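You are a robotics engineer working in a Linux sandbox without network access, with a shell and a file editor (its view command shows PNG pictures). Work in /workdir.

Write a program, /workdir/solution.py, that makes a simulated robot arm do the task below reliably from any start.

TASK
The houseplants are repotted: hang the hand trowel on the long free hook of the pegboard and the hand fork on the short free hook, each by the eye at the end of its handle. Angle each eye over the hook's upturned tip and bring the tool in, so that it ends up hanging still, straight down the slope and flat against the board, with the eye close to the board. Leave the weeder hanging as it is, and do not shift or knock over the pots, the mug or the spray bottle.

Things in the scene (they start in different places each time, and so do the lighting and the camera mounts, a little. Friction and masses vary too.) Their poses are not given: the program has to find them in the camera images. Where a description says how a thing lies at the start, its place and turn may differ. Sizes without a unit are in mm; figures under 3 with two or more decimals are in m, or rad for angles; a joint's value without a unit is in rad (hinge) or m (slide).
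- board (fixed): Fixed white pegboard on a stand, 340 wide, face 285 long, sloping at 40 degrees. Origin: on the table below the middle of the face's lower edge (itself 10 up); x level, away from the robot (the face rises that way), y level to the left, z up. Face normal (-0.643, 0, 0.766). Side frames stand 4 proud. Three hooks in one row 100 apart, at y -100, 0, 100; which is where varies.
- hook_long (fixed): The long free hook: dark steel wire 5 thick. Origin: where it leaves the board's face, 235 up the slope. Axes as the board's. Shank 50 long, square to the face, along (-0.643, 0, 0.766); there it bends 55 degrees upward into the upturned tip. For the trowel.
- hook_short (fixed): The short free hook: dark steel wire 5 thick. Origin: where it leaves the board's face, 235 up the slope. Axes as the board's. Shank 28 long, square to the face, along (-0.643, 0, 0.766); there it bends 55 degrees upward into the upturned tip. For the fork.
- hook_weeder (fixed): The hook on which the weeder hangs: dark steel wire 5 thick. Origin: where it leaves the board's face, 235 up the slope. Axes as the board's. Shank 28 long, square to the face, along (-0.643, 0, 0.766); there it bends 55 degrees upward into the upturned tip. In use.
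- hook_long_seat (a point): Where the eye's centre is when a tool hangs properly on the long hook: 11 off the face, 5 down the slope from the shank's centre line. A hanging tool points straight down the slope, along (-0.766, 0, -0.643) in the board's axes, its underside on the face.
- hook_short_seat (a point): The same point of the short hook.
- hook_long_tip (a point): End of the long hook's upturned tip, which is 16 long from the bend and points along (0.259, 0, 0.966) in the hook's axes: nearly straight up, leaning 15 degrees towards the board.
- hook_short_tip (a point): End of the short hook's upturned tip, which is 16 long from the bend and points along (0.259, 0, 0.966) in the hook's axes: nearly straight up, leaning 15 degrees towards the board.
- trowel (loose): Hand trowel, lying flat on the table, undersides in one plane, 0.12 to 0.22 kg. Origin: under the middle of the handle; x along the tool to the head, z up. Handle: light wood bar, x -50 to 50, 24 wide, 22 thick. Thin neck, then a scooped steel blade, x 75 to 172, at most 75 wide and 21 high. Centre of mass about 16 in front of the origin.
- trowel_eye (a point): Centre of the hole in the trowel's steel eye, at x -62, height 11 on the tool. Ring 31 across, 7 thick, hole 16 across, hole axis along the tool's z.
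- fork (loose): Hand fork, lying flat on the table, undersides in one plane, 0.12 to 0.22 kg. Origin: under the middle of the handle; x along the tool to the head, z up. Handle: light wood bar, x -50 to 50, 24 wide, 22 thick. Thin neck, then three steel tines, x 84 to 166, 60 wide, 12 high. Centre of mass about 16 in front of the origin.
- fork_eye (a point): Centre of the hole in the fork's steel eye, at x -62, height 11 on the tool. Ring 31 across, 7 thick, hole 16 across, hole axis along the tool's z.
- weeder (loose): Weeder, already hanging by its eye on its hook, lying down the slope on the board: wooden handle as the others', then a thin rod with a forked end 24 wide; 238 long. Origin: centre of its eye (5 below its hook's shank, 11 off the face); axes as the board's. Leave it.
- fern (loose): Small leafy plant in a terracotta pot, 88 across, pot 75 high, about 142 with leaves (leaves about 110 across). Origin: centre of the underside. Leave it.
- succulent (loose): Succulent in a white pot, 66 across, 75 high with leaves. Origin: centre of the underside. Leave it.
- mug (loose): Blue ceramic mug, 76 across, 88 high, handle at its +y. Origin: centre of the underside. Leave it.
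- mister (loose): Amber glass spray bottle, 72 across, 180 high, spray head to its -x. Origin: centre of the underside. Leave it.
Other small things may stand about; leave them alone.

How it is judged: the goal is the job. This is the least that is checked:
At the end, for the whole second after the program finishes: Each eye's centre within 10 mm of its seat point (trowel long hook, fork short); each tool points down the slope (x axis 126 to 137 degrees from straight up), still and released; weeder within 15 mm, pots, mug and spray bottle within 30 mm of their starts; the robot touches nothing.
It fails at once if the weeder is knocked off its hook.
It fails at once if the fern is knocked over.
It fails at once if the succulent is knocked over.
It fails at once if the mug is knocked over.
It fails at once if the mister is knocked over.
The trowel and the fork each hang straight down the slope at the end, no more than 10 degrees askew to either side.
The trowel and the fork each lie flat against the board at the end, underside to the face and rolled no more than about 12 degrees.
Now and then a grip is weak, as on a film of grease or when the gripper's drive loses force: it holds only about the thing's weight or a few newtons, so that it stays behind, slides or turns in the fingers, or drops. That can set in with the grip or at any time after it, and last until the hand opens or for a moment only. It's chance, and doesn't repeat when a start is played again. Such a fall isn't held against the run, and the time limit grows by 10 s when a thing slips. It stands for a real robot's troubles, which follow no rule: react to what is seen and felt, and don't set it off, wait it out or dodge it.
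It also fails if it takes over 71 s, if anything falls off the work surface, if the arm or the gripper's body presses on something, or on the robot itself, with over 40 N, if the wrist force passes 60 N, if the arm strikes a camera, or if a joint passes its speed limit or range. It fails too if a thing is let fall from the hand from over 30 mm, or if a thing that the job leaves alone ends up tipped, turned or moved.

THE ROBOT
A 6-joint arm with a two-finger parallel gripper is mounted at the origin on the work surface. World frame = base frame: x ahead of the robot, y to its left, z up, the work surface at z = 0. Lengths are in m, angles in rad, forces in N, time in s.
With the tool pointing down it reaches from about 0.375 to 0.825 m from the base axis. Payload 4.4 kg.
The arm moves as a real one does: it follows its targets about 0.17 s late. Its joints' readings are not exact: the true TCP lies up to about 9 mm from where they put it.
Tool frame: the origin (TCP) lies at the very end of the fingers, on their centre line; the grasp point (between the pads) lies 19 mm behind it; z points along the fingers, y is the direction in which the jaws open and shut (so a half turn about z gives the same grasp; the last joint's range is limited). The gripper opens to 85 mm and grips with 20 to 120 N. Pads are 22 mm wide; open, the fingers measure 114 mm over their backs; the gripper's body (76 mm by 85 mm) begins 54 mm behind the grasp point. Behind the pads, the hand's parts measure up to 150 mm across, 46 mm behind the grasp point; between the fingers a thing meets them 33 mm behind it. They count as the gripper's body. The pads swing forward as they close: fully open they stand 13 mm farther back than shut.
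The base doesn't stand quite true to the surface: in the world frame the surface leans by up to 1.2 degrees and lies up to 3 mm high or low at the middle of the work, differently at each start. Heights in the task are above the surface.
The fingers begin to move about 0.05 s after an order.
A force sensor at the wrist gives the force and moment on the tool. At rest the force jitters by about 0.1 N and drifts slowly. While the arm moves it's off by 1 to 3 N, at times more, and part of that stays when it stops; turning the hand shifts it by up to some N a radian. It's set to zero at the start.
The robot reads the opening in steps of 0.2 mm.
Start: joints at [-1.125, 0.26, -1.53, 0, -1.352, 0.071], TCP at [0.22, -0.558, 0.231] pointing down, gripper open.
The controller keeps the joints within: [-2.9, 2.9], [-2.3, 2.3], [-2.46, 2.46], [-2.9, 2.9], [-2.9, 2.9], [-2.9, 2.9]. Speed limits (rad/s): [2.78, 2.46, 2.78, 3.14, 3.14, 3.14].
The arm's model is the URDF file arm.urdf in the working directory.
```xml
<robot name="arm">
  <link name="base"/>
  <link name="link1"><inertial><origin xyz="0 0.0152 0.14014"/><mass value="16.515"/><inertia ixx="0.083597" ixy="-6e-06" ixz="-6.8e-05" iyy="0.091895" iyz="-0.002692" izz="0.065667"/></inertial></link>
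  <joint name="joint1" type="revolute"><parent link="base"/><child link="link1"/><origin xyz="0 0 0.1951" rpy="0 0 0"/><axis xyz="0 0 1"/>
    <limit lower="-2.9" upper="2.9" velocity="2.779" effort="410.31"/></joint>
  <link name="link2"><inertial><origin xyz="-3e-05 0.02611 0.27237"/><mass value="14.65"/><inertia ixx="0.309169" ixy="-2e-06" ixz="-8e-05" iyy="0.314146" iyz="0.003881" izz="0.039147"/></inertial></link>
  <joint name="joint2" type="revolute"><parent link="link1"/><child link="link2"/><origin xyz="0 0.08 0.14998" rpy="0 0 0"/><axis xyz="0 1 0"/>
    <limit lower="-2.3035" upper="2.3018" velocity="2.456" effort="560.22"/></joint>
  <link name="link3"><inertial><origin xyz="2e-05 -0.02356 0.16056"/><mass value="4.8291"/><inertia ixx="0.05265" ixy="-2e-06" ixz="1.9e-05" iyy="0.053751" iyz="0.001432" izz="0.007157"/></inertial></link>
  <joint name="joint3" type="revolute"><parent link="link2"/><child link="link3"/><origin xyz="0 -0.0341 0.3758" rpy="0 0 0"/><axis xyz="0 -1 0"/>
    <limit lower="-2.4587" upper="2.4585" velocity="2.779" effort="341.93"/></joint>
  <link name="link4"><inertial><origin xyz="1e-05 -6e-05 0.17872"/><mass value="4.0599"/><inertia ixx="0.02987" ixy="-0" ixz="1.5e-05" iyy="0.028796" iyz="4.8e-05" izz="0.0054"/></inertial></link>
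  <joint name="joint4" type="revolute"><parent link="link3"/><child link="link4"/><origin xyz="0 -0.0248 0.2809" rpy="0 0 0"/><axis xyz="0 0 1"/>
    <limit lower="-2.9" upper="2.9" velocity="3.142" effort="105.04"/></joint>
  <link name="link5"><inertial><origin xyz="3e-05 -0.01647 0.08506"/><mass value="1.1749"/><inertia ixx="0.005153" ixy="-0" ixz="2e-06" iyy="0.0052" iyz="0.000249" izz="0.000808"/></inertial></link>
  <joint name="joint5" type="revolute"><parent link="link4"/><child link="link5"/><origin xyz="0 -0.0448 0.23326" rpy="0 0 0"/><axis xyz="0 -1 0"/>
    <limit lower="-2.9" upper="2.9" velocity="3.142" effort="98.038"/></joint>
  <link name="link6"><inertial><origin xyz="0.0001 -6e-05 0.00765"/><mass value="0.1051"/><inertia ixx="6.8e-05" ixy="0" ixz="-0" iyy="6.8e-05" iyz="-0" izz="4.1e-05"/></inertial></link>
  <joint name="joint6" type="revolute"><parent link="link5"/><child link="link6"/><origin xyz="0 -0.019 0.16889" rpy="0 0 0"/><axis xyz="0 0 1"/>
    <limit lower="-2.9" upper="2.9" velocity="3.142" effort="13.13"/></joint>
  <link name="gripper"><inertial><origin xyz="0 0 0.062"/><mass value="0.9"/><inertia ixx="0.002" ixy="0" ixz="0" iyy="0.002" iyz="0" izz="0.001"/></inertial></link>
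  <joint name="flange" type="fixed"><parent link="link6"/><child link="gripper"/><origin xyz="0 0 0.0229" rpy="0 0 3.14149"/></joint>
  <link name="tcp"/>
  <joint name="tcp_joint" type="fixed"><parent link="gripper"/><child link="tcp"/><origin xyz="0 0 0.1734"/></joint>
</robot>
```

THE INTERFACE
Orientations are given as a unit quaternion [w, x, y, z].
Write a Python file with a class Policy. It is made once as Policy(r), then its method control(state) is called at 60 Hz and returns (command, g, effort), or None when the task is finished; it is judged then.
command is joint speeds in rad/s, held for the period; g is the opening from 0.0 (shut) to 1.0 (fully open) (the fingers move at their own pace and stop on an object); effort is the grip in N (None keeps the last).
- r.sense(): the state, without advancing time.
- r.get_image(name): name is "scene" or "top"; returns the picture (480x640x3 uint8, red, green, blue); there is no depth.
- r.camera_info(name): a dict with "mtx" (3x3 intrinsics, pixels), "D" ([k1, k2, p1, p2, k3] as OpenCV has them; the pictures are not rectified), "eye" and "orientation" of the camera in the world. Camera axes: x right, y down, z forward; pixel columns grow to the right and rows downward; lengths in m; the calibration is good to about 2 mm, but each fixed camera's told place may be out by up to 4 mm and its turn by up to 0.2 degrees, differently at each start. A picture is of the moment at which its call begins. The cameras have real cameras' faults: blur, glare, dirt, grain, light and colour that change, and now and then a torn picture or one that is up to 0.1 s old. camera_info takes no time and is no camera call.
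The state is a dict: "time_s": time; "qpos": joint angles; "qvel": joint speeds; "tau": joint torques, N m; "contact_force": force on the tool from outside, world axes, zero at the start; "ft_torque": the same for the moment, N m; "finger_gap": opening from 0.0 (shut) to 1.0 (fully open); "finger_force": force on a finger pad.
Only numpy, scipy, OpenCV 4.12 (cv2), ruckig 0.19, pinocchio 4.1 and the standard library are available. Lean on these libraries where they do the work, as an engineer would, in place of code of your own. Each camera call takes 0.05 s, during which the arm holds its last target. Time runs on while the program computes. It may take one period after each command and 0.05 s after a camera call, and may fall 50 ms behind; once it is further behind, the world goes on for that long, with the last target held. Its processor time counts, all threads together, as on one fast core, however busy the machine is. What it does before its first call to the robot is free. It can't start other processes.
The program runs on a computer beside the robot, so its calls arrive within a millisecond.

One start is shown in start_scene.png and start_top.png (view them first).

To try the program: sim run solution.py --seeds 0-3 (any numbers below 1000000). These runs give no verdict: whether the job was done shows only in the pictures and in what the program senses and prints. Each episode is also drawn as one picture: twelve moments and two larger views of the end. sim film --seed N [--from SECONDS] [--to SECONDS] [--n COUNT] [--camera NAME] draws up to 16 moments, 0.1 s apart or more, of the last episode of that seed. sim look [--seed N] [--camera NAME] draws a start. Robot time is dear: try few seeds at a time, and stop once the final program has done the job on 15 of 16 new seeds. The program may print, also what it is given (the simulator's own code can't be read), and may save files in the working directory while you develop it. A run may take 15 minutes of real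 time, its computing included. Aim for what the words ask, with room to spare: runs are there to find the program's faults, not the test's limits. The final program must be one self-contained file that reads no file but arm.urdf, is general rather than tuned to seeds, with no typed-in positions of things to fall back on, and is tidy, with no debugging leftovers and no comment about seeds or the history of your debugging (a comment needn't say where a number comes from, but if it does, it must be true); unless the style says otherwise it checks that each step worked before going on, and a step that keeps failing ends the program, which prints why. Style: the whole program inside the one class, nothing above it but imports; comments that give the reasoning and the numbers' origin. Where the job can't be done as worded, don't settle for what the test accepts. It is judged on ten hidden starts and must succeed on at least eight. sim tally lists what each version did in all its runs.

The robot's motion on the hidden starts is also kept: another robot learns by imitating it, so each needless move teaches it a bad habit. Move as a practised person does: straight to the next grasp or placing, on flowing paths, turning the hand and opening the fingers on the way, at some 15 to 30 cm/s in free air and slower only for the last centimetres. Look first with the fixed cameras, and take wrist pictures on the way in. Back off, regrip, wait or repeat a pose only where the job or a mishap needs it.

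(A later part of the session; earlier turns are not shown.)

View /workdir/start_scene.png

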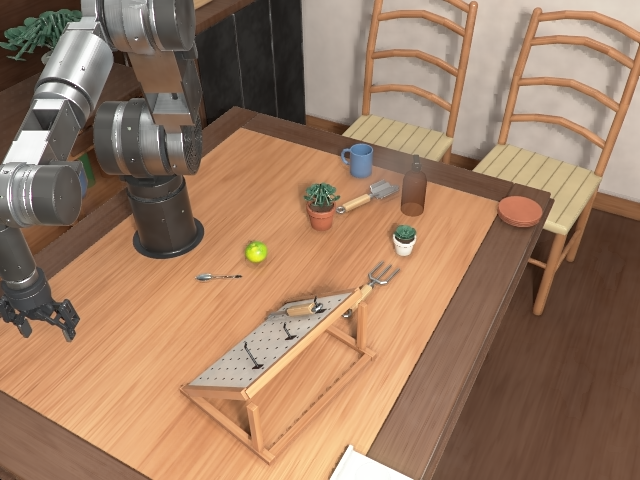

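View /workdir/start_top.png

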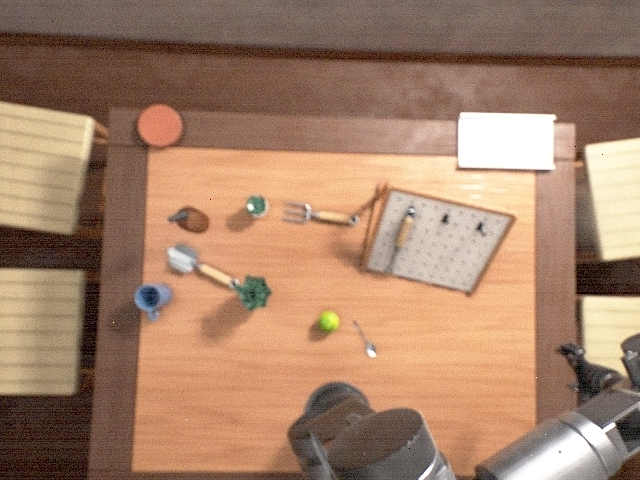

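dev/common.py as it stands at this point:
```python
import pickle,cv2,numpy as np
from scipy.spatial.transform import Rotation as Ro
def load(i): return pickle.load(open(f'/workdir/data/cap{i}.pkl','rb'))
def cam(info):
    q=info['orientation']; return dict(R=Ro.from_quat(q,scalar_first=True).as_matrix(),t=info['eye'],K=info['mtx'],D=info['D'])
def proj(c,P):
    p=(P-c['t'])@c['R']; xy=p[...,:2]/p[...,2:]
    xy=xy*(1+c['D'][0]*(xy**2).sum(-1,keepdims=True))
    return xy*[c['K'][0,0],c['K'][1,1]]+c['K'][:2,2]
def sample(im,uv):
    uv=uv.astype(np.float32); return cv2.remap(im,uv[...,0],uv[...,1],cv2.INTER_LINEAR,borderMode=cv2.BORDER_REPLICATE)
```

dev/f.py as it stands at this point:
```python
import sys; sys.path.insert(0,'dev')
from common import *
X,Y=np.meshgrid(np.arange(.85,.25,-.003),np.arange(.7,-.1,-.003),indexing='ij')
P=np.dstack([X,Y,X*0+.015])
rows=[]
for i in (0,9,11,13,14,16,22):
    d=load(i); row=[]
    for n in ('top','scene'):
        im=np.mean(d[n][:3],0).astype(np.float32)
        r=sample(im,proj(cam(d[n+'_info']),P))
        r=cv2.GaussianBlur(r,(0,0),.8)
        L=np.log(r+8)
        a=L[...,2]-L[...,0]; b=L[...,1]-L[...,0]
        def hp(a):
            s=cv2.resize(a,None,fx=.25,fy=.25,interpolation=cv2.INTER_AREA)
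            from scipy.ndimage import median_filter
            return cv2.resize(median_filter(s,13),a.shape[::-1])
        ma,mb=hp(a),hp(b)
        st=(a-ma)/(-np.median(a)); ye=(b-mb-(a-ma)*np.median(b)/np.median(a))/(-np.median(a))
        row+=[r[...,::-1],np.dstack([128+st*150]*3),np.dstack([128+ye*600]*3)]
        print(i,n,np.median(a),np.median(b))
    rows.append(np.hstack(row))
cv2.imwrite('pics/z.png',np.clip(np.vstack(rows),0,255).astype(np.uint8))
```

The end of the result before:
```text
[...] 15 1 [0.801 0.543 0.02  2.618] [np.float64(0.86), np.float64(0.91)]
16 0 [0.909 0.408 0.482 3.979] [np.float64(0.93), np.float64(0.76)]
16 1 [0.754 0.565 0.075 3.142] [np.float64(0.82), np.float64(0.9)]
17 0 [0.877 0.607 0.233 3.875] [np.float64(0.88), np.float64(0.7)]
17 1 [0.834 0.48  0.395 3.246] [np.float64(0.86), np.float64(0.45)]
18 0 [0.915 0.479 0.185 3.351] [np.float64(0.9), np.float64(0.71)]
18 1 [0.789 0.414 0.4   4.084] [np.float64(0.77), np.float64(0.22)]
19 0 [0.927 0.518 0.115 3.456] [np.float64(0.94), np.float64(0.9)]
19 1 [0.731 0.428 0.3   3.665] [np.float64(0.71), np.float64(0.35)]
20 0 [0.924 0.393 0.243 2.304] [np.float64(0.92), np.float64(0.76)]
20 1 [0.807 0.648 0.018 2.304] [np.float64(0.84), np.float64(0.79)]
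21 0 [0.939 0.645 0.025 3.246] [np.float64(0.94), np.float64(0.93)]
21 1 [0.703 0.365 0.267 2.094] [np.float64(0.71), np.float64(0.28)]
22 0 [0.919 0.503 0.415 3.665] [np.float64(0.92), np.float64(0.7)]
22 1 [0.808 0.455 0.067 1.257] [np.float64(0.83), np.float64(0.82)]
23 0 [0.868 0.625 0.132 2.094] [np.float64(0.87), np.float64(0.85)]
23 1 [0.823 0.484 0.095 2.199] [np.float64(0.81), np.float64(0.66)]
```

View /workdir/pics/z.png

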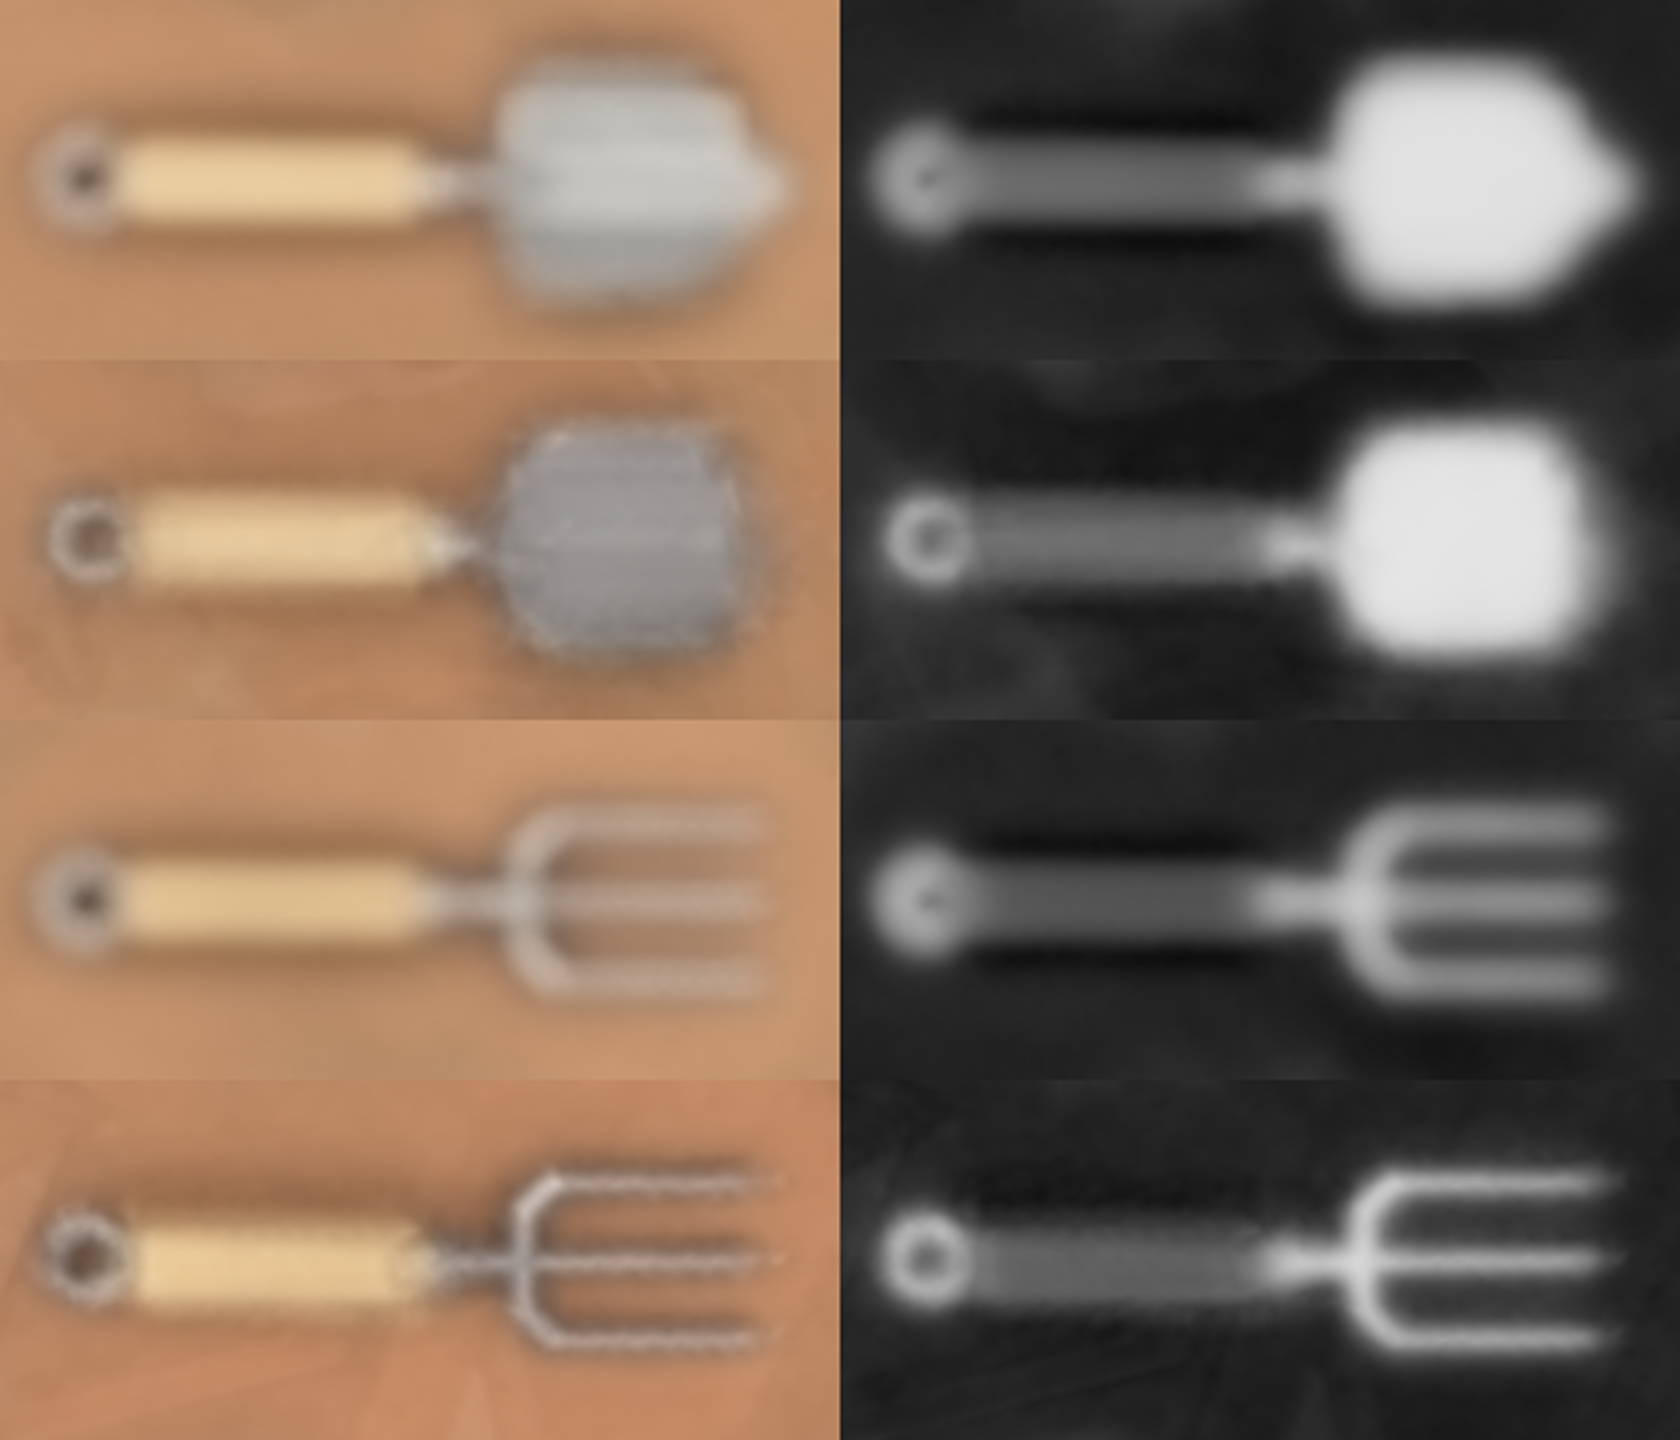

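```bash
cd /workdir; mkdir -p src; cat > src/a_head.py <<'E'
import itertools

import cv2
import numpy as np
import pinocchio as pin
import ruckig
from scipy.optimize import minimize
from scipy.spatial.transform import Rotation


class Policy:
    """Hangs the trowel and the fork on the pegboard.

    The eye clears the wire by only 5.5 mm, less than the errors of the arm (9 mm) and of either
    camera (4 mm and 0.2 degrees). So one Kalman filter holds all those errors together with the
    poses of the table, the board and the tools. It is fed by fitting drawn models to the pictures
    and by touch. The last picture shows the eye just above the tip, where the errors cancel, and
    the wrist's force sensor guides the rest.

    The job is written as generators that yield one command per control period.
    Lengths are in m, except in the shape models, which are in mm like the task's description.
    """

    DT = 1 / 60
    CAMERAS = ("scene", "top")
    HOOK_OF = {"trowel": "long", "fork": "short"}

    # From the task's description.
    SLOPE = np.radians(40)
    SHANK = {"long": 50, "short": 28, "weeder": 28}
    EYE = np.array([-0.062, 0.0, 0.011])
    # Radius and height of the things to keep clear of (fern: its leaves; mug: without handle).
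    BYSTANDERS = {"fern": (0.055, 0.142), "succulent": (0.033, 0.075),
                  "mug": (0.038, 0.088), "mister": (0.036, 0.180)}

    # The filter's state. Six numbers are a shift and a rotation vector. The table has a height
    # and two leans, the board has x, y and yaw on the table, and the arm has its joints' offsets.
    STATE = {"scene": slice(0, 6), "top": slice(6, 12), "table": slice(12, 15),
             "board": slice(15, 18), "arm": slice(18, 24),
             "trowel": slice(24, 30), "fork": slice(30, 36)}

    # Blur of each camera in pixels, measured by fitting the models to sample pictures.
    BLUR = {"scene": 0.55, "top": 1.25}

    class Failure(Exception):
        """A step that cannot be done; the message says why."""

    def __init__(self, r):
        cv2.setNumThreads(1)
        self.r = r
        self.arm = pin.buildModelFromUrdf("arm.urdf")
        self.arm_data = self.arm.createData()
        self.tcp = self.arm.getFrameId("tcp")
        self.shapes = {name: self.tool_shape(name) for name in self.HOOK_OF}
        self.templates = {name: self.tool_templates(name) for name in self.HOOK_OF}

        # Standard deviations: about half of the bounds that the task gives.
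        sigma = np.zeros(36)
        sigma[self.STATE["scene"]] = sigma[self.STATE["top"]] = [0.002] * 3 + [0.0012] * 3
        sigma[self.STATE["table"]] = [0.002, 0.01, 0.01]
        sigma[self.STATE["arm"]] = 0.004
        self.x, self.P = np.zeros(36), np.diag(sigma ** 2)
        self.anchor = {}       # tool: (the frame it rests in, its nominal pose in that frame)
        self.bystanders = {}   # name: (x, y)
        self.hook_y = {}       # hook: y on the board in mm
        self.hung = []

        self.info = {name: r.camera_info(name) for name in self.CAMERAS}
        self.state = r.sense()
        self.target = np.array(self.state["qpos"])
        self.opening, self.effort = 1.0, 60.0
        self.steps = self.job()

    def control(self, state):
        self.state = state
        try:
            return next(self.steps, None)
        except self.Failure as reason:
            print(f"Stopped at {state['time_s']:.1f} s: {reason}")
            return None

E
cat > src/b_geom.py <<'E'
    # ---------------------------------------------------------------- frames and the filter

    @staticmethod
    def pose(xyz=(0, 0, 0), yaw=0.0, pitch=0.0, roll=0.0):
        T = np.eye(4)
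        T[:3, :3] = pin.rpy.rpyToMatrix(float(roll), float(pitch), float(yaw))
        T[:3, 3] = xyz
        return T

    @staticmethod
    def nudge(six):
        T = np.eye(4)
        T[:3, :3] = pin.exp3(np.array(six[3:], float))
        T[:3, 3] = six[:3]
        return T

    @staticmethod
    def difference(A, B):
        """The six numbers d for which A @ nudge(d) is B."""
        return np.r_[(B[:3, 3] - A[:3, 3]) @ A[:3, :3], pin.log3(A[:3, :3].T @ B[:3, :3])]

    @staticmethod
    def apply(T, points):
        return np.asarray(points) @ T[:3, :3].T + T[:3, 3]

    def frame(self, name, x=None, q=None):
        """World pose of a thing for the filter's state x and the joint readings q.

        "face" is the board's face in the axes of a hanging tool: origin at the middle hook's
        root, x down the slope, z off the face.
        """
        x = self.x if x is None else x
        if name == "hand":
            q = self.state["qpos"] if q is None else q
            pin.framesForwardKinematics(self.arm, self.arm_data, q + x[self.STATE["arm"]])
            return self.arm_data.oMf[self.tcp].homogeneous
        if name == "face":
            root = (0.235 * np.cos(self.SLOPE), 0, 0.010 + 0.235 * np.sin(self.SLOPE))
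            return self.frame("board", x) @ self.pose(root, np.pi, self.SLOPE)
        v = x[self.STATE[name]]
        if name == "table":
            # The surface's height is bounded at the middle of the work, some 0.55 m out.
            return self.pose((0, 0, v[0] + 0.55 * v[1]), 0, v[1], v[2])
        if name == "board":
            return self.frame("table", x) @ self.pose((v[0], v[1], 0), v[2])
        if name in self.CAMERAS:
            info = self.info[name]
            return pin.XYZQUATToSE3(np.r_[info["eye"], np.roll(info["orientation"], -1)]
                                    ).homogeneous @ self.nudge(v)
        parent, nominal = self.anchor[name]
        return self.frame(parent, x, q) @ nominal @ self.nudge(v)

    def linearise(self, function):
        """Value and Jacobian of a function of the filter's state."""
        value = np.atleast_1d(function(self.x))
        steps = 1e-5 * np.eye(len(self.x))
        return value, np.array([(function(self.x + s) - value) / 1e-5 for s in steps]).T

    def reset(self, name, value, sigma):
        """Forget what is known of one thing and start again from a guess."""
        part = self.STATE[name]
        self.x[part] = value
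        self.P[part, :] = self.P[:, part] = 0
        self.P[part, part] = np.diag(np.square(sigma))

    def observe(self, miss, sigma):
        """Kalman update with the knowledge that miss(x) is zero to within sigma."""
        value, H = self.linearise(miss)
        gain = self.P @ H.T @ np.linalg.inv(H @ self.P @ H.T + np.diag(np.square(sigma)))
        self.x = self.x - gain @ value
        self.P = self.P - gain @ H @ self.P

    # ---------------------------------------------------------------- shape models
    # A shape is a list of convex pieces (paint, corner points in mm). A paint is one of four
    # layers of the drawing; the layers' colours are left to the fit. Sizes that the task does not
    # give were measured in sample pictures.

    @staticmethod
    def rod(a, b, radius):
        ball = np.array([p for p in itertools.product((-1, 0, 1), repeat=3) if any(p)], float)
        ball *= radius / np.linalg.norm(ball, axis=1, keepdims=True)
        return np.vstack([ball + a, ball + b])

    @staticmethod
    def box(xs, ys, zs):
        return np.array(list(itertools.product(xs, ys, zs)), float)

    @staticmethod
    def drum(radius, heights):
        turn = np.linspace(0, 2 * np.pi, 12, endpoint=False)
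        return np.array([(radius * np.cos(a), radius * np.sin(a), z) for z in heights for a in turn])

    def tool_shape(self, name):
        """Paints: 0 wood, 1 the eye, 2 the other steel."""
        G = self.G
        ring = self.drum(11.8, [11]) + (-62, 0, 0)
        shape = [(1, self.rod(a, b, G['ring'])) for a, b in zip(ring, np.roll(ring, 1, axis=0))]
        for xs in ((-50, -35), (-35, 35), (35, 50)):
            shape.append((0, np.vstack([self.box(xs, (-12, 12), (G['bev'], 22-G['bev'])),
                                        self.box(xs, (G['bev']-12, 12-G['bev']), (0, 22))])))
        shape.append((2, self.drum(G['fr'], (50, G['fx']))[:, ::-1] + (0, 0, 11)))
        shape.append((2, self.rod((60, 0, 11), (82, 0, G['nz']), G['nr'])))
        for s in (-1, 1):
            if name == "trowel":
                ribs = [[(75, 0, 1), (172, 0, 1)],
                        [(G['a0'], s * G['ay'], G['az']), (G['a1'], s * G['ay'], G['az'])],
                        [(G['b0'], s * G['by'], G['bz']), (G['b1'], s * G['by'], G['bz'])],
                        [(G['c0'], s * G['cy'], G['cz']), (G['c1'], s * G['cy'], G['cz'])]]
                shape += [(2, np.array(a + b, float)) for a, b in zip(ribs, ribs[1:])]
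            elif name == "fork":
                bends = [(G['x0'], 0, G['z0']), (G['x0'], s * G['y0'], G['z0']), (G['x1'], s * G['y1'], G['z1']), (G['x2'], s * G['y1'], G['z2'])]
                shape += [(2, self.rod(a, b, t)) for a, b, t in zip(bends, bends[1:], (G['t0'],G['t0'],G['t1']))]
        if name == "fork":
            shape.append((2, self.rod((G['x0'], 0, G['z0']), (G['x2'], 0, G['z2']), G['t1'])))
        if name == "weeder":
            shape.append((2, self.rod((82, 0, 6), (158, 0, 4), 4)))
        return shape

    def hook_line(self, hook, y):
        """Root, bend and tip of a hook's centre line, in mm in the face's frame."""
        bend = np.array([0, y, self.SHANK[hook]])
        return np.array([(0, y, 0), bend,
                         bend + 16 * np.array([-np.sin(np.radians(55)), 0, np.cos(np.radians(55))])])

    def board_shape(self, hook_y):
        """In the face's frame. Paints: 0 the face, 1 hooks, 2 peg holes, 3 the weeder's handle.

        Pieces with paint -1 are wood like the table and only hide what is behind them.
        """
        G = self.G
        shape = [(0, self.box((G['top'], G['bot']), (-G['w'], G['w']), [0]))]
        shape += [(2, self.drum(G['hr'], [G['hz']])[::2] + (G['h0'] + G['hp'] * row, G['hq'] * column, 0))
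                  for row in range(7) for column in range(-4, 5)]
        shape += [(-1, self.box((-50, 235), (s * G['w'], s * 182), (0, G['fz']))) for s in (-1, 1)]
        shape += [(1, self.box((G['p0'], G['p1']), (y - G['pw'], y + G['pw']), (0, G['pz']))) for y in hook_y.values()]
        raised = []
        for hook, y in hook_y.items():
            root, bend, tip = self.hook_line(hook, y)
            raised += [(1, self.rod(root + (0, 0, 14), bend, G['wr'])), (1, self.rod(bend, tip, G['wr']))]
            shape.append((1, self.rod(root, root + (0, 0, 14), G['wr'])))
        weeder = [(3 if paint == 0 else 4, points + (67, hook_y["weeder"], 0))
                  for paint, points in self.tool_shape("weeder")]
        return shape + weeder[::-1] + raised

E
cat > src/c_vision.py <<'E'
    # ---------------------------------------------------------------- pictures

    def picture(self, camera, count=3):
        """Log colours of the median of a few frames, which drops a torn one and some grain."""
        frames = [self.r.get_image(camera).astype(np.float32) for _ in range(count)]
        level = np.mean([f[::8, ::8].mean() for f in frames])
        a, b, c = [f * np.float32(level / f[::8, ::8].mean()) for f in frames]
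        median = np.maximum(np.minimum(a, b), np.minimum(np.maximum(a, b), c))
        return cv2.log(median + 8)

    def colours(self, picture):
        """Maps of how each pixel differs from its surroundings, mostly the orange table.

        "grey" is log(blue / red), scaled to 0 on the table and 1 on steel; shadows leave it alone.
        "green" is the part of log(green / red) that greyness does not explain.
        """
        smooth = cv2.GaussianBlur(picture, (0, 0), 0.7)
        raw = np.dstack([smooth[..., 2] - smooth[..., 0], smooth[..., 1] - smooth[..., 0],
                         (smooth[..., 1] - 4.5) / 3])
        small = np.clip(cv2.resize(raw, None, fx=0.5, fy=0.5, interpolation=cv2.INTER_AREA)
                        * 120 + 160.5, 0, 255).astype(np.uint8)
        around = cv2.resize((cv2.medianBlur(small, 31).astype(np.float32) - 160) / 120,
                            raw.shape[1::-1])
        excess, scale = raw - around, np.maximum(-around[..., 0], 0.25)
        return {"grey": excess[..., 0] / scale,
                "green": (excess[..., 1] - 0.5 * excess[..., 0]) / scale,
                "dark": -3 * excess[..., 2]}

    def pixels(self, camera, points):
        """Where points given in the camera's frame appear."""
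        K, k1 = self.info[camera]["mtx"], self.info[camera]["D"][0]
        u, v = points[..., 0] / points[..., 2], points[..., 1] / points[..., 2]
        stretch = 1 + k1 * (u * u + v * v)   # the other distortion terms are zero for both cameras
        return np.stack([K[0, 0] * u * stretch + K[0, 2], K[1, 1] * v * stretch + K[1, 2]], -1)

    def sample(self, camera, image, points):
        """The image's values at an (n, m, 3) array of world points."""
        view = np.linalg.inv(self.frame(camera)).astype(np.float32)
        at = self.pixels(camera, self.apply(view, points.astype(np.float32))).astype(np.float32)
        return cv2.remap(image, at, None, cv2.INTER_LINEAR, borderMode=cv2.BORDER_REPLICATE)

    def draw(self, camera, shape, T, window, by_depth=True, fine=4):
        """Coverage of each paint in a window (left, top, width, height); T: pose in the camera."""
        left, top, width, height = window
        points = self.apply(T, np.vstack([p for _, p in shape]) / 1000)
        at = ((self.pixels(camera, points) - (left, top) + 0.5) * fine - 0.5) * 16
        at = np.round(at).astype(np.int32)
        ends = np.cumsum([0] + [len(p) for _, p in shape])
        depth = np.add.reduceat(points[:, 2], ends[:-1]) / np.diff(ends)
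        paints = 1 + max(paint for paint, _ in shape)
        labels = np.zeros((height * fine, width * fine), np.uint8)
        for i in np.argsort(-depth) if by_depth else range(len(shape)):
            cv2.fillConvexPoly(labels, cv2.convexHull(at[ends[i]:ends[i + 1]]), shape[i][0] + 1,
                               shift=4)
        return np.dstack([cv2.resize(cv2.compare(labels, paint + 1, cv2.CMP_EQ), (width, height),
                                     interpolation=cv2.INTER_AREA)
                          for paint in range(paints)]).astype(np.float32) / 255

    def cover(self, camera, world_shape, window, margin):
        """Mask of the pixels that a shape given in world mm covers, grown by a margin in pixels."""
        if not world_shape:
            return np.zeros(window[:1:-1], bool)
        drawn = self.draw(camera, [(0, p) for p in world_shape], np.linalg.inv(self.frame(camera)),
                          window, fine=1)
        return cv2.dilate(drawn, np.ones((2 * margin + 1,) * 2)) > 0

    def scenery(self):
        """Convex hulls, in world mm, of the board and of the bystanders found so far."""
        table, face = self.frame("table"), self.frame("face")
        hulls = [1000 * self.apply(face, self.box((-55, 238), (-184, 184), (-12, 4)) / 1000)]
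        for name, (x, y) in self.bystanders.items():
            radius, height = self.BYSTANDERS[name]
            hulls.append(1000 * self.apply(table, self.drum(radius, (0, height)) + (x, y, 0)))
        return hulls

    def fit(self, camera, picture, name, shape, hidden=(), backdrop=None, q=None, commit=True):
        """Align a drawn shape with the picture and, with commit, tell the filter.

        Both sides are band-passed, and each paint's colour is a free linear coefficient, so the
        light does not matter. The filter's covariance is the prior of the Gauss-Newton steps.
        hidden: hulls to leave out. backdrop: a picture of the same place without the shape.
        Returns the share of the picture's detail that the shape explains, and the share in view.
        """
        def in_camera(x):
            return np.linalg.inv(self.frame(camera, x)) @ self.frame(name, x, q)

        start = in_camera(self.x)
        _, H = self.linearise(lambda x: self.difference(start, in_camera(x)))
        # What the drawing gets wrong does not average out: allow 0.5 mm and 2 mrad for it.
        prior = H @ self.P @ H.T + np.diag([0.0005 ** 2] * 3 + [0.002 ** 2] * 3)
        stiffness = np.linalg.inv(prior)

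        at = self.pixels(camera, self.apply(start, np.vstack([p for _, p in shape]) / 1000))
        low = np.maximum(at.min(0).astype(int) - 12, 0)
        high = np.minimum(at.max(0).astype(int) + 13, picture.shape[1::-1])
        if min(high - low) < 20:
            return 0.0, 0.0
        window = (*low.tolist(), *(high - low).tolist())
        crop = np.s_[low[1]:high[1], low[0]:high[0]]
        clear = ~self.cover(camera, hidden, window, 1)
        weight = clear.astype(np.float32)[..., None]
        is_board = name == "face"

        def blur(image, sigma):
            return cv2.GaussianBlur(image, (0, 0), sigma).reshape(image.shape)

        def channels(image):
            return np.dstack([image[crop][..., 2] - image[crop][..., 0], image[crop][..., 1]])

        def drawn(step):
            return blur(self.draw(camera, shape, start @ self.nudge(step), window, not is_board),
                        self.BLUR[camera])

        outline = drawn(np.zeros(6)).sum(2) > 0.2
        in_view = (outline & clear).sum() / max(outline.sum(), 1)
        if in_view < 0.3:
            return 0.0, in_view
        near = (cv2.dilate(outline.astype(np.uint8), np.ones((9, 9))) > 0) & clear

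        def band(image, sharp):
            fine, broad = [blur(image * weight, s)[near] / blur(weight, s)[near]
                           for s in (sharp, 4.0)]
            return fine - broad

        def layers(step, sharp):
            paints = drawn(step)
            if backdrop is not None:
                behind = channels(backdrop) - channels(backdrop).mean((0, 1))
                paints = np.dstack([paints, behind * (1 - paints.sum(2, keepdims=True))])
            return band(paints, sharp)

        step = np.zeros(6)
        probes = np.diag([0.0012] * 3 + [0.015] * 3)   # each moves the drawing by about half a pixel
        for sharp, rounds in ((2.0, 4), (0.7, 4)):
            seen = band(channels(picture), sharp)
            slopes = np.array([(layers(step + p, sharp) - layers(step - p, sharp)) / (2 * p.sum())
                               for p in probes])
            trust = np.ones_like(seen)
            for _ in range(rounds):
                A = layers(step, sharp)
                normal, pull, explained = np.zeros((6, 6)), np.zeros(6), []
                for c in range(2):
                    weighted = A.T * trust[:, c]
                    solver = np.linalg.inv(weighted @ A + 1e-3 * np.eye(A.shape[1])) @ weighted
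                    colour = solver @ seen[:, c]
                    rest = seen[:, c] - A @ colour
                    J = (slopes @ colour).T
                    J -= A @ (solver @ J)
                    variance = np.average(rest ** 2, weights=trust[:, c]) + 1e-5
                    trust[:, c] = 1 / (1 + rest ** 2 / (6 * variance))
                    # Neighbouring pixels err together: about 25 of them count as one reading.
                    weighted = J.T * trust[:, c] / (25 * variance)
                    normal += weighted @ J
                    pull += weighted @ rest
                    explained.append(1 - np.sum(rest ** 2) / (np.sum(seen[:, c] ** 2) + 1e-9))
                step += np.linalg.solve(normal + stiffness, pull - stiffness @ step)
        self.dbg = dict(window=window, step=step, T=start @ self.nudge(step), sd=np.sqrt(np.diag(np.linalg.inv(normal + stiffness))), ex=explained, chi=step @ stiffness @ step) #DBG
        if commit and max(explained) > self.FIT_GOOD:
            gain = self.P @ H.T @ stiffness
            self.x = self.x + gain @ step
            self.P = self.P - gain @ (prior - np.linalg.inv(normal + stiffness)) @ gain.T
        return max(explained), in_view

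    FIT_GOOD = 0.4

    # ---------------------------------------------------------------- finding things

    def find_board(self, pictures):
        """Search the arm's reach for the white face's outline, then tell the hooks apart."""
        grey = {c: cv2.GaussianBlur(p[..., 2] - p[..., 0], (0, 0), 1) for c, p in pictures.items()}
        face = np.linalg.inv(self.frame("board")) @ self.frame("face")

        def contrast(places, margin, count):
            t = (np.arange(count) + 0.5) / count
            rims = [[(x, y, 0) for x in 0.285 * t - 0.05 for y in (-0.17 - m, 0.17 + m)]
                    + [(x, y, 0) for y in 0.34 * t - 0.17 for x in (-0.05 - m, 0.235 + m)]
                    for m in (-margin, margin)]
            rim = self.apply(face, np.vstack(rims))
            flat = (places[:, :1] + 1j * places[:, 1:2]
                    + np.exp(1j * places[:, 2:]) * (rim[:, 0] + 1j * rim[:, 1]))
            points = np.dstack(np.broadcast_arrays(flat.real, flat.imag, rim[:, 2]))
            values = sum(self.sample(c, grey[c], points) for c in self.CAMERAS)
            return values @ np.repeat([1, -1], 4 * count) / (8 * count)

        # The board faces the robot to within some 50 degrees.
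        places = np.array([(r * np.cos(a), r * np.sin(a), a + turn)
                           for r in np.arange(0.3, 0.66, 0.025) for a in np.arange(-1.2, 1.2, 0.05)
                           for turn in np.arange(-0.9, 0.91, 0.12)])
        place = places[contrast(places, 0.022, 4).argmax()]
        around = self.box(*[np.linspace(-1, 1, 7)] * 3) * (1, 1, 5)
        for margin in (0.018, 0.010, 0.005):
            places = place + margin * around
            scores = contrast(places, margin, 10)
            place = places[scores.argmax()]
        if scores.max() < 0.1:
            raise self.Failure("the pegboard is not to be seen")
        self.reset("board", place, (0.01, 0.01, 0.03))

        # The face alone gives the pose well enough to compare the six orders of the hooks.
        layouts = [dict(zip(self.SHANK, ys)) for ys in itertools.permutations((-100, 0, 100))]
        before = self.x.copy(), self.P.copy()
        bare = [piece for piece in self.board_shape(layouts[0])[:69]]
        for camera in self.CAMERAS[::-1]:
            self.fit(camera, pictures[camera], "face", bare)
        scores = [sum(self.likeness(c, pictures[c], self.board_shape(layout)) for c in self.CAMERAS)
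                  for layout in layouts]
        self.hook_y = layouts[np.argmax(scores)]
        self.dbg_scores = scores #DBG
        guess = self.x[self.STATE["board"]].copy()
        self.x, self.P = before
        self.reset("board", guess, (0.01, 0.01, 0.03))
        quality = []
        for camera in self.CAMERAS[::-1]:
            quality.append(self.fit(camera, pictures[camera], "face", self.board_shape(self.hook_y))[0])
            self.log('board', camera, pictures[camera], self.board_shape(self.hook_y), False) #DBG
        if min(quality) < self.FIT_GOOD:
            raise self.Failure("the pegboard's picture does not match its model")

    def likeness(self, camera, picture, shape):
        """Minus the log of what is left of the board's picture after taking the drawing away."""
        T = np.linalg.inv(self.frame(camera)) @ self.frame("face")
        at = self.pixels(camera, self.apply(T, self.box((-30, 130), (-125, 125), (0, 60)) / 1000))
        left, top, width, height = window = cv2.boundingRect(np.clip(at, 0, (639, 479)).astype(np.int32))
        paints = cv2.GaussianBlur(self.draw(camera, shape, T, window, False), (0, 0), self.BLUR[camera])
        both = np.dstack([picture[top:top + height, left:left + width], paints])
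        both = cv2.GaussianBlur(both, (0, 0), 0.8) - cv2.GaussianBlur(both, (0, 0), 3)
        both = both.reshape(width * height, -1)
        return -np.log(np.linalg.lstsq(both[:, 3:], both[:, :3], rcond=None)[1].sum())

    def table_grid(self, pitch, height):
        """World points over the part of the table that the arm can reach."""
        xs, ys = np.arange(0.1, 0.95, pitch), np.arange(-0.75, 0.75, pitch)
        return self.apply(self.frame("table"), np.dstack(np.broadcast_arrays(xs[:, None], ys, height)))

    def find_bystanders(self, maps):
        """Each is where most of its skin has its colour in both pictures."""
        def colour(name, m):
            if name == "mug":
                return 2 * (m["grey"] - 1.0)
            if name == "mister":
                return np.minimum(4 * m["dark"], 2 - 4 * m["grey"])
            return np.minimum(4 * m["green"], 3 * m["grey"])

        # Radius and heights of the coloured part: the leaves, or the body.
        skins = {"fern": (0.042, (0.10, 0.125)), "succulent": (0.022, (0.058, 0.068)),
                 "mug": (0.034, (0.01, 0.08)), "mister": (0.032, (0.01, 0.11))}
        grid = self.table_grid(0.015, 0).reshape(-1, 3)
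        grid = grid[np.hypot(grid[:, 0], grid[:, 1]) > 0.3]
        for name, (radius, heights) in skins.items():
            images = {c: np.clip(colour(name, maps[c]), 0, 1) for c in self.CAMERAS}
            skin, places = self.drum(radius, heights), grid
            for other, (x, y) in self.bystanders.items():
                apart = np.hypot(places[:, 0] - x, places[:, 1] - y)
                places = places[apart > radius + self.BYSTANDERS[other][0]]
            for _ in range(2):
                a, b = [self.sample(c, images[c], places[:, None] + skin).mean(1) for c in self.CAMERAS]
                scores = (a + 0.2) * b   # the board can hide a pot from the scene camera
                best = places[scores.argmax()]
                places = best + self.box(*[np.arange(-0.014, 0.015, 0.002)] * 2, [0])
            self.bystanders[name] = best[:2]

    def tool_templates(self, name):
        """The tool's greyness from above at 6 mm a pixel, every 6 degrees, centred on x = 48."""
        image = np.zeros((330, 330), np.float32)
        for paint, points in self.shapes[name]:
            outline = cv2.convexHull(np.round(points[:, 1::-1] + (165, 117)).astype(np.int32))
            cv2.fillConvexPoly(image, outline, 1.0 if paint else 0.3)
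        image = cv2.GaussianBlur(image, (0, 0), 3.5)
        area = cv2.dilate((image > 0.1).astype(np.float32), np.ones((31, 31)))
        turned = []
        for degrees in range(0, 360, 6):
            M = cv2.getRotationMatrix2D((165, 165), degrees, 1 / 6)
            M[:, 2] += 27 - 165
            template, mask = [cv2.warpAffine(i, M, (55, 55)) for i in (image, area)]
            template = mask * (template - np.average(template, weights=mask))
            turned.append((np.radians(degrees), template / np.linalg.norm(template), mask))
        return turned

    def find_tools(self, names, pictures, maps, hidden):
        """Find tools lying on the table: a template search from above, then a fit in each view."""
        grid = self.table_grid(0.006, 0.011)
        whole = (0, 0, *pictures["top"].shape[1::-1])
        grey = np.clip(maps["top"]["grey"], -0.2, 1)
        grey[maps["top"]["green"] > 0.3] = 0
        for name in names:   # the trowel first, since its blade also fills the fork's template
            grey[self.cover("top", hidden["top"], whole, 0)] = 0
            plan = self.sample("top", grey, grid)
            padded = np.pad(plan, 27)
            best = (0.0, None)
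            for yaw, template, mask in self.templates[name]:
                response = cv2.filter2D(plan, -1, template, borderType=cv2.BORDER_CONSTANT)
                for _ in range(3):
                    i, j = np.unravel_index(response.argmax(), response.shape)
                    patch = padded[i:i + 55, j:j + 55]
                    spread = np.sqrt(np.sum(mask * (patch - np.average(patch, weights=mask)) ** 2))
                    score = response[i, j] / (spread + 0.3)
                    if score > best[0]:
                        best = (score, self.pose((*grid[i, j, :2], 0), yaw) @ self.pose((-0.048, 0, 0)))
                    response[max(i - 12, 0):i + 13, max(j - 12, 0):j + 13] = 0
            self.dbg_match = best[0] #DBG
            if best[0] < 0.45:
                raise self.Failure(f"the {name} is not to be seen on the table")
            self.anchor[name] = ("table", best[1])
            self.reset(name, 0, (0.008, 0.008, 0.0003, 0.003, 0.003, 0.06))
            for camera in self.CAMERAS[::-1]:
                self.fit(camera, pictures[camera], name, self.shapes[name], hidden[camera])
                self.log(name, camera, pictures[camera], self.shapes[name], True) #DBG
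            lying = [1000 * self.apply(self.frame(name), p / 1000) for _, p in self.shapes[name]]
            hidden = {c: hidden[c] + lying for c in self.CAMERAS}

    def survey(self):
        pictures = {c: self.picture(c) for c in self.CAMERAS}
        self.backdrop = pictures
        maps = {c: self.colours(p) for c, p in pictures.items()}
        self.find_board(pictures)
        self.find_bystanders(maps)
        self.find_tools(list(self.HOOK_OF), pictures, maps, {c: self.scenery() for c in self.CAMERAS})

    G = dict(ring=3.2,bev=4,fr=8.5,fx=60,nz=6,nr=4,a0=76,a1=160,ay=11,az=1,b0=79,b1=153,by=26,bz=8,c0=86,c1=146,cy=37,cz=20,
             x0=84,y0=15,z0=6,x1=96,y1=26,z1=5,x2=163,z2=4,t0=3.5,t1=2.6,
             top=-50,bot=235,w=170,hr=2.5,hz=0,h0=-28,hp=39.6,hq=35,fz=4,p0=-15,p1=14,pw=6,pz=1.5,wr=2.3)
    def log(self,*a): pass #DBG
    def job(self): yield #DBG
E
cat > dev/off.py <<'E'
import sys,time; sys.path.insert(0,'dev')
from common import *
np.set_printoptions(precision=3,suppress=True,linewidth=200)
def cls():
    import glob
    ns={}; exec(''.join(open(f).read() for f in sorted(glob.glob('src/[a-z]_*.py'))),ns); return ns['Policy']
class R:
    def __init__(s,d): s.d=d; s.k={'top':0,'scene':0}
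    def camera_info(s,n): return s.d[n+'_info']
    def sense(s): return s.d['state']
    def get_image(s,n): s.k[n]+=1; return s.d[n][(s.k[n]-1)%len(s.d[n])]
def overlay(p,cam,pic,shape,by_depth,size=(390,300)):
    d=p.dbg;l,t,w,h=d['window'];S=6
    im=cv2.resize(np.clip(np.exp(pic[t:t+h,l:l+w])-8,0,255).astype(np.uint8),None,fx=S,fy=S,interpolation=cv2.INTER_CUBIC)[...,::-1].copy()
    for k,pts in shape:
        at=(p.pixels(cam,p.apply(d['T'],pts/1000))-(l,t)+.5)*S-.5
        cv2.polylines(im,[cv2.convexHull(np.round(at).astype(np.int32))],True,(255,0,0),1)
    s=min(size[0]/im.shape[1],size[1]/im.shape[0]);im=cv2.resize(im,None,fx=s,fy=s,interpolation=cv2.INTER_AREA)
    o=np.zeros((size[1],size[0],3),np.uint8);o[:im.shape[0],:im.shape[1]]=im[:size[1],:size[0]];return o
if __name__=='__main__':
    P=cls();ids=eval(sys.argv[1]);rows=[];fits=[];tops=[]
    for i in ids:
        d=load(i);p=P(R(d));row=[]
        def log(name,cam,pic,shape,bd):
            if p.dbg is None: row.append(np.zeros((220,300,3),np.uint8));print('   ',name,cam,'hidden');return
            print('   ',name,cam,'ex',np.array(p.dbg['ex']),'chi %.1f'%p.dbg['chi'],'step',p.dbg['step']*1000,'sd',p.dbg['sd']*1000,getattr(p,'dbg_match',''))
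            row.append(overlay(p,cam,pic,shape,bd,(300,220)));fits.append((i,name,cam,p.dbg,p.hook_y));p.dbg=None
        p.log=log;t=time.process_time()
        try:p.survey()
        except P.Failure as e: print('FAIL',e)
        print(i,'t %.2f'%(time.process_time()-t),p.hook_y,np.sort(p.dbg_scores)[::-1][:3]-max(p.dbg_scores),'table',p.x[12:15]*1000,'cams',p.x[:12]*1000)
        while len(row)<6: row.append(row[0]*0)
        rows.append(np.hstack(row))
        im=d['top'][0][...,::-1].copy()
        for hl in p.scenery(): cv2.polylines(im,[cv2.convexHull(np.round(p.pixels('top',p.apply(np.linalg.inv(p.frame('top')),hl/1000))).astype(np.int32))],True,(255,0,0),1)
        tops.append(im[140:360,120:420])
    pickle.dump(fits,open('data/fits.pkl','wb'))
    for k in range(0,len(rows),6): cv2.imwrite(f'pics/o{k//6}.png',np.vstack(rows[k:k+6]))
    while len(tops)%6: tops.append(tops[0]*0)
    cv2.imwrite('pics/z.png',np.vstack([np.hstack(tops[k:k+6]) for k in range(0,len(tops),6)]))
E
export OMP_NUM_THREADS=1 OPENBLAS_NUM_THREADS=1; python3 dev/off.py "range(24)"
```

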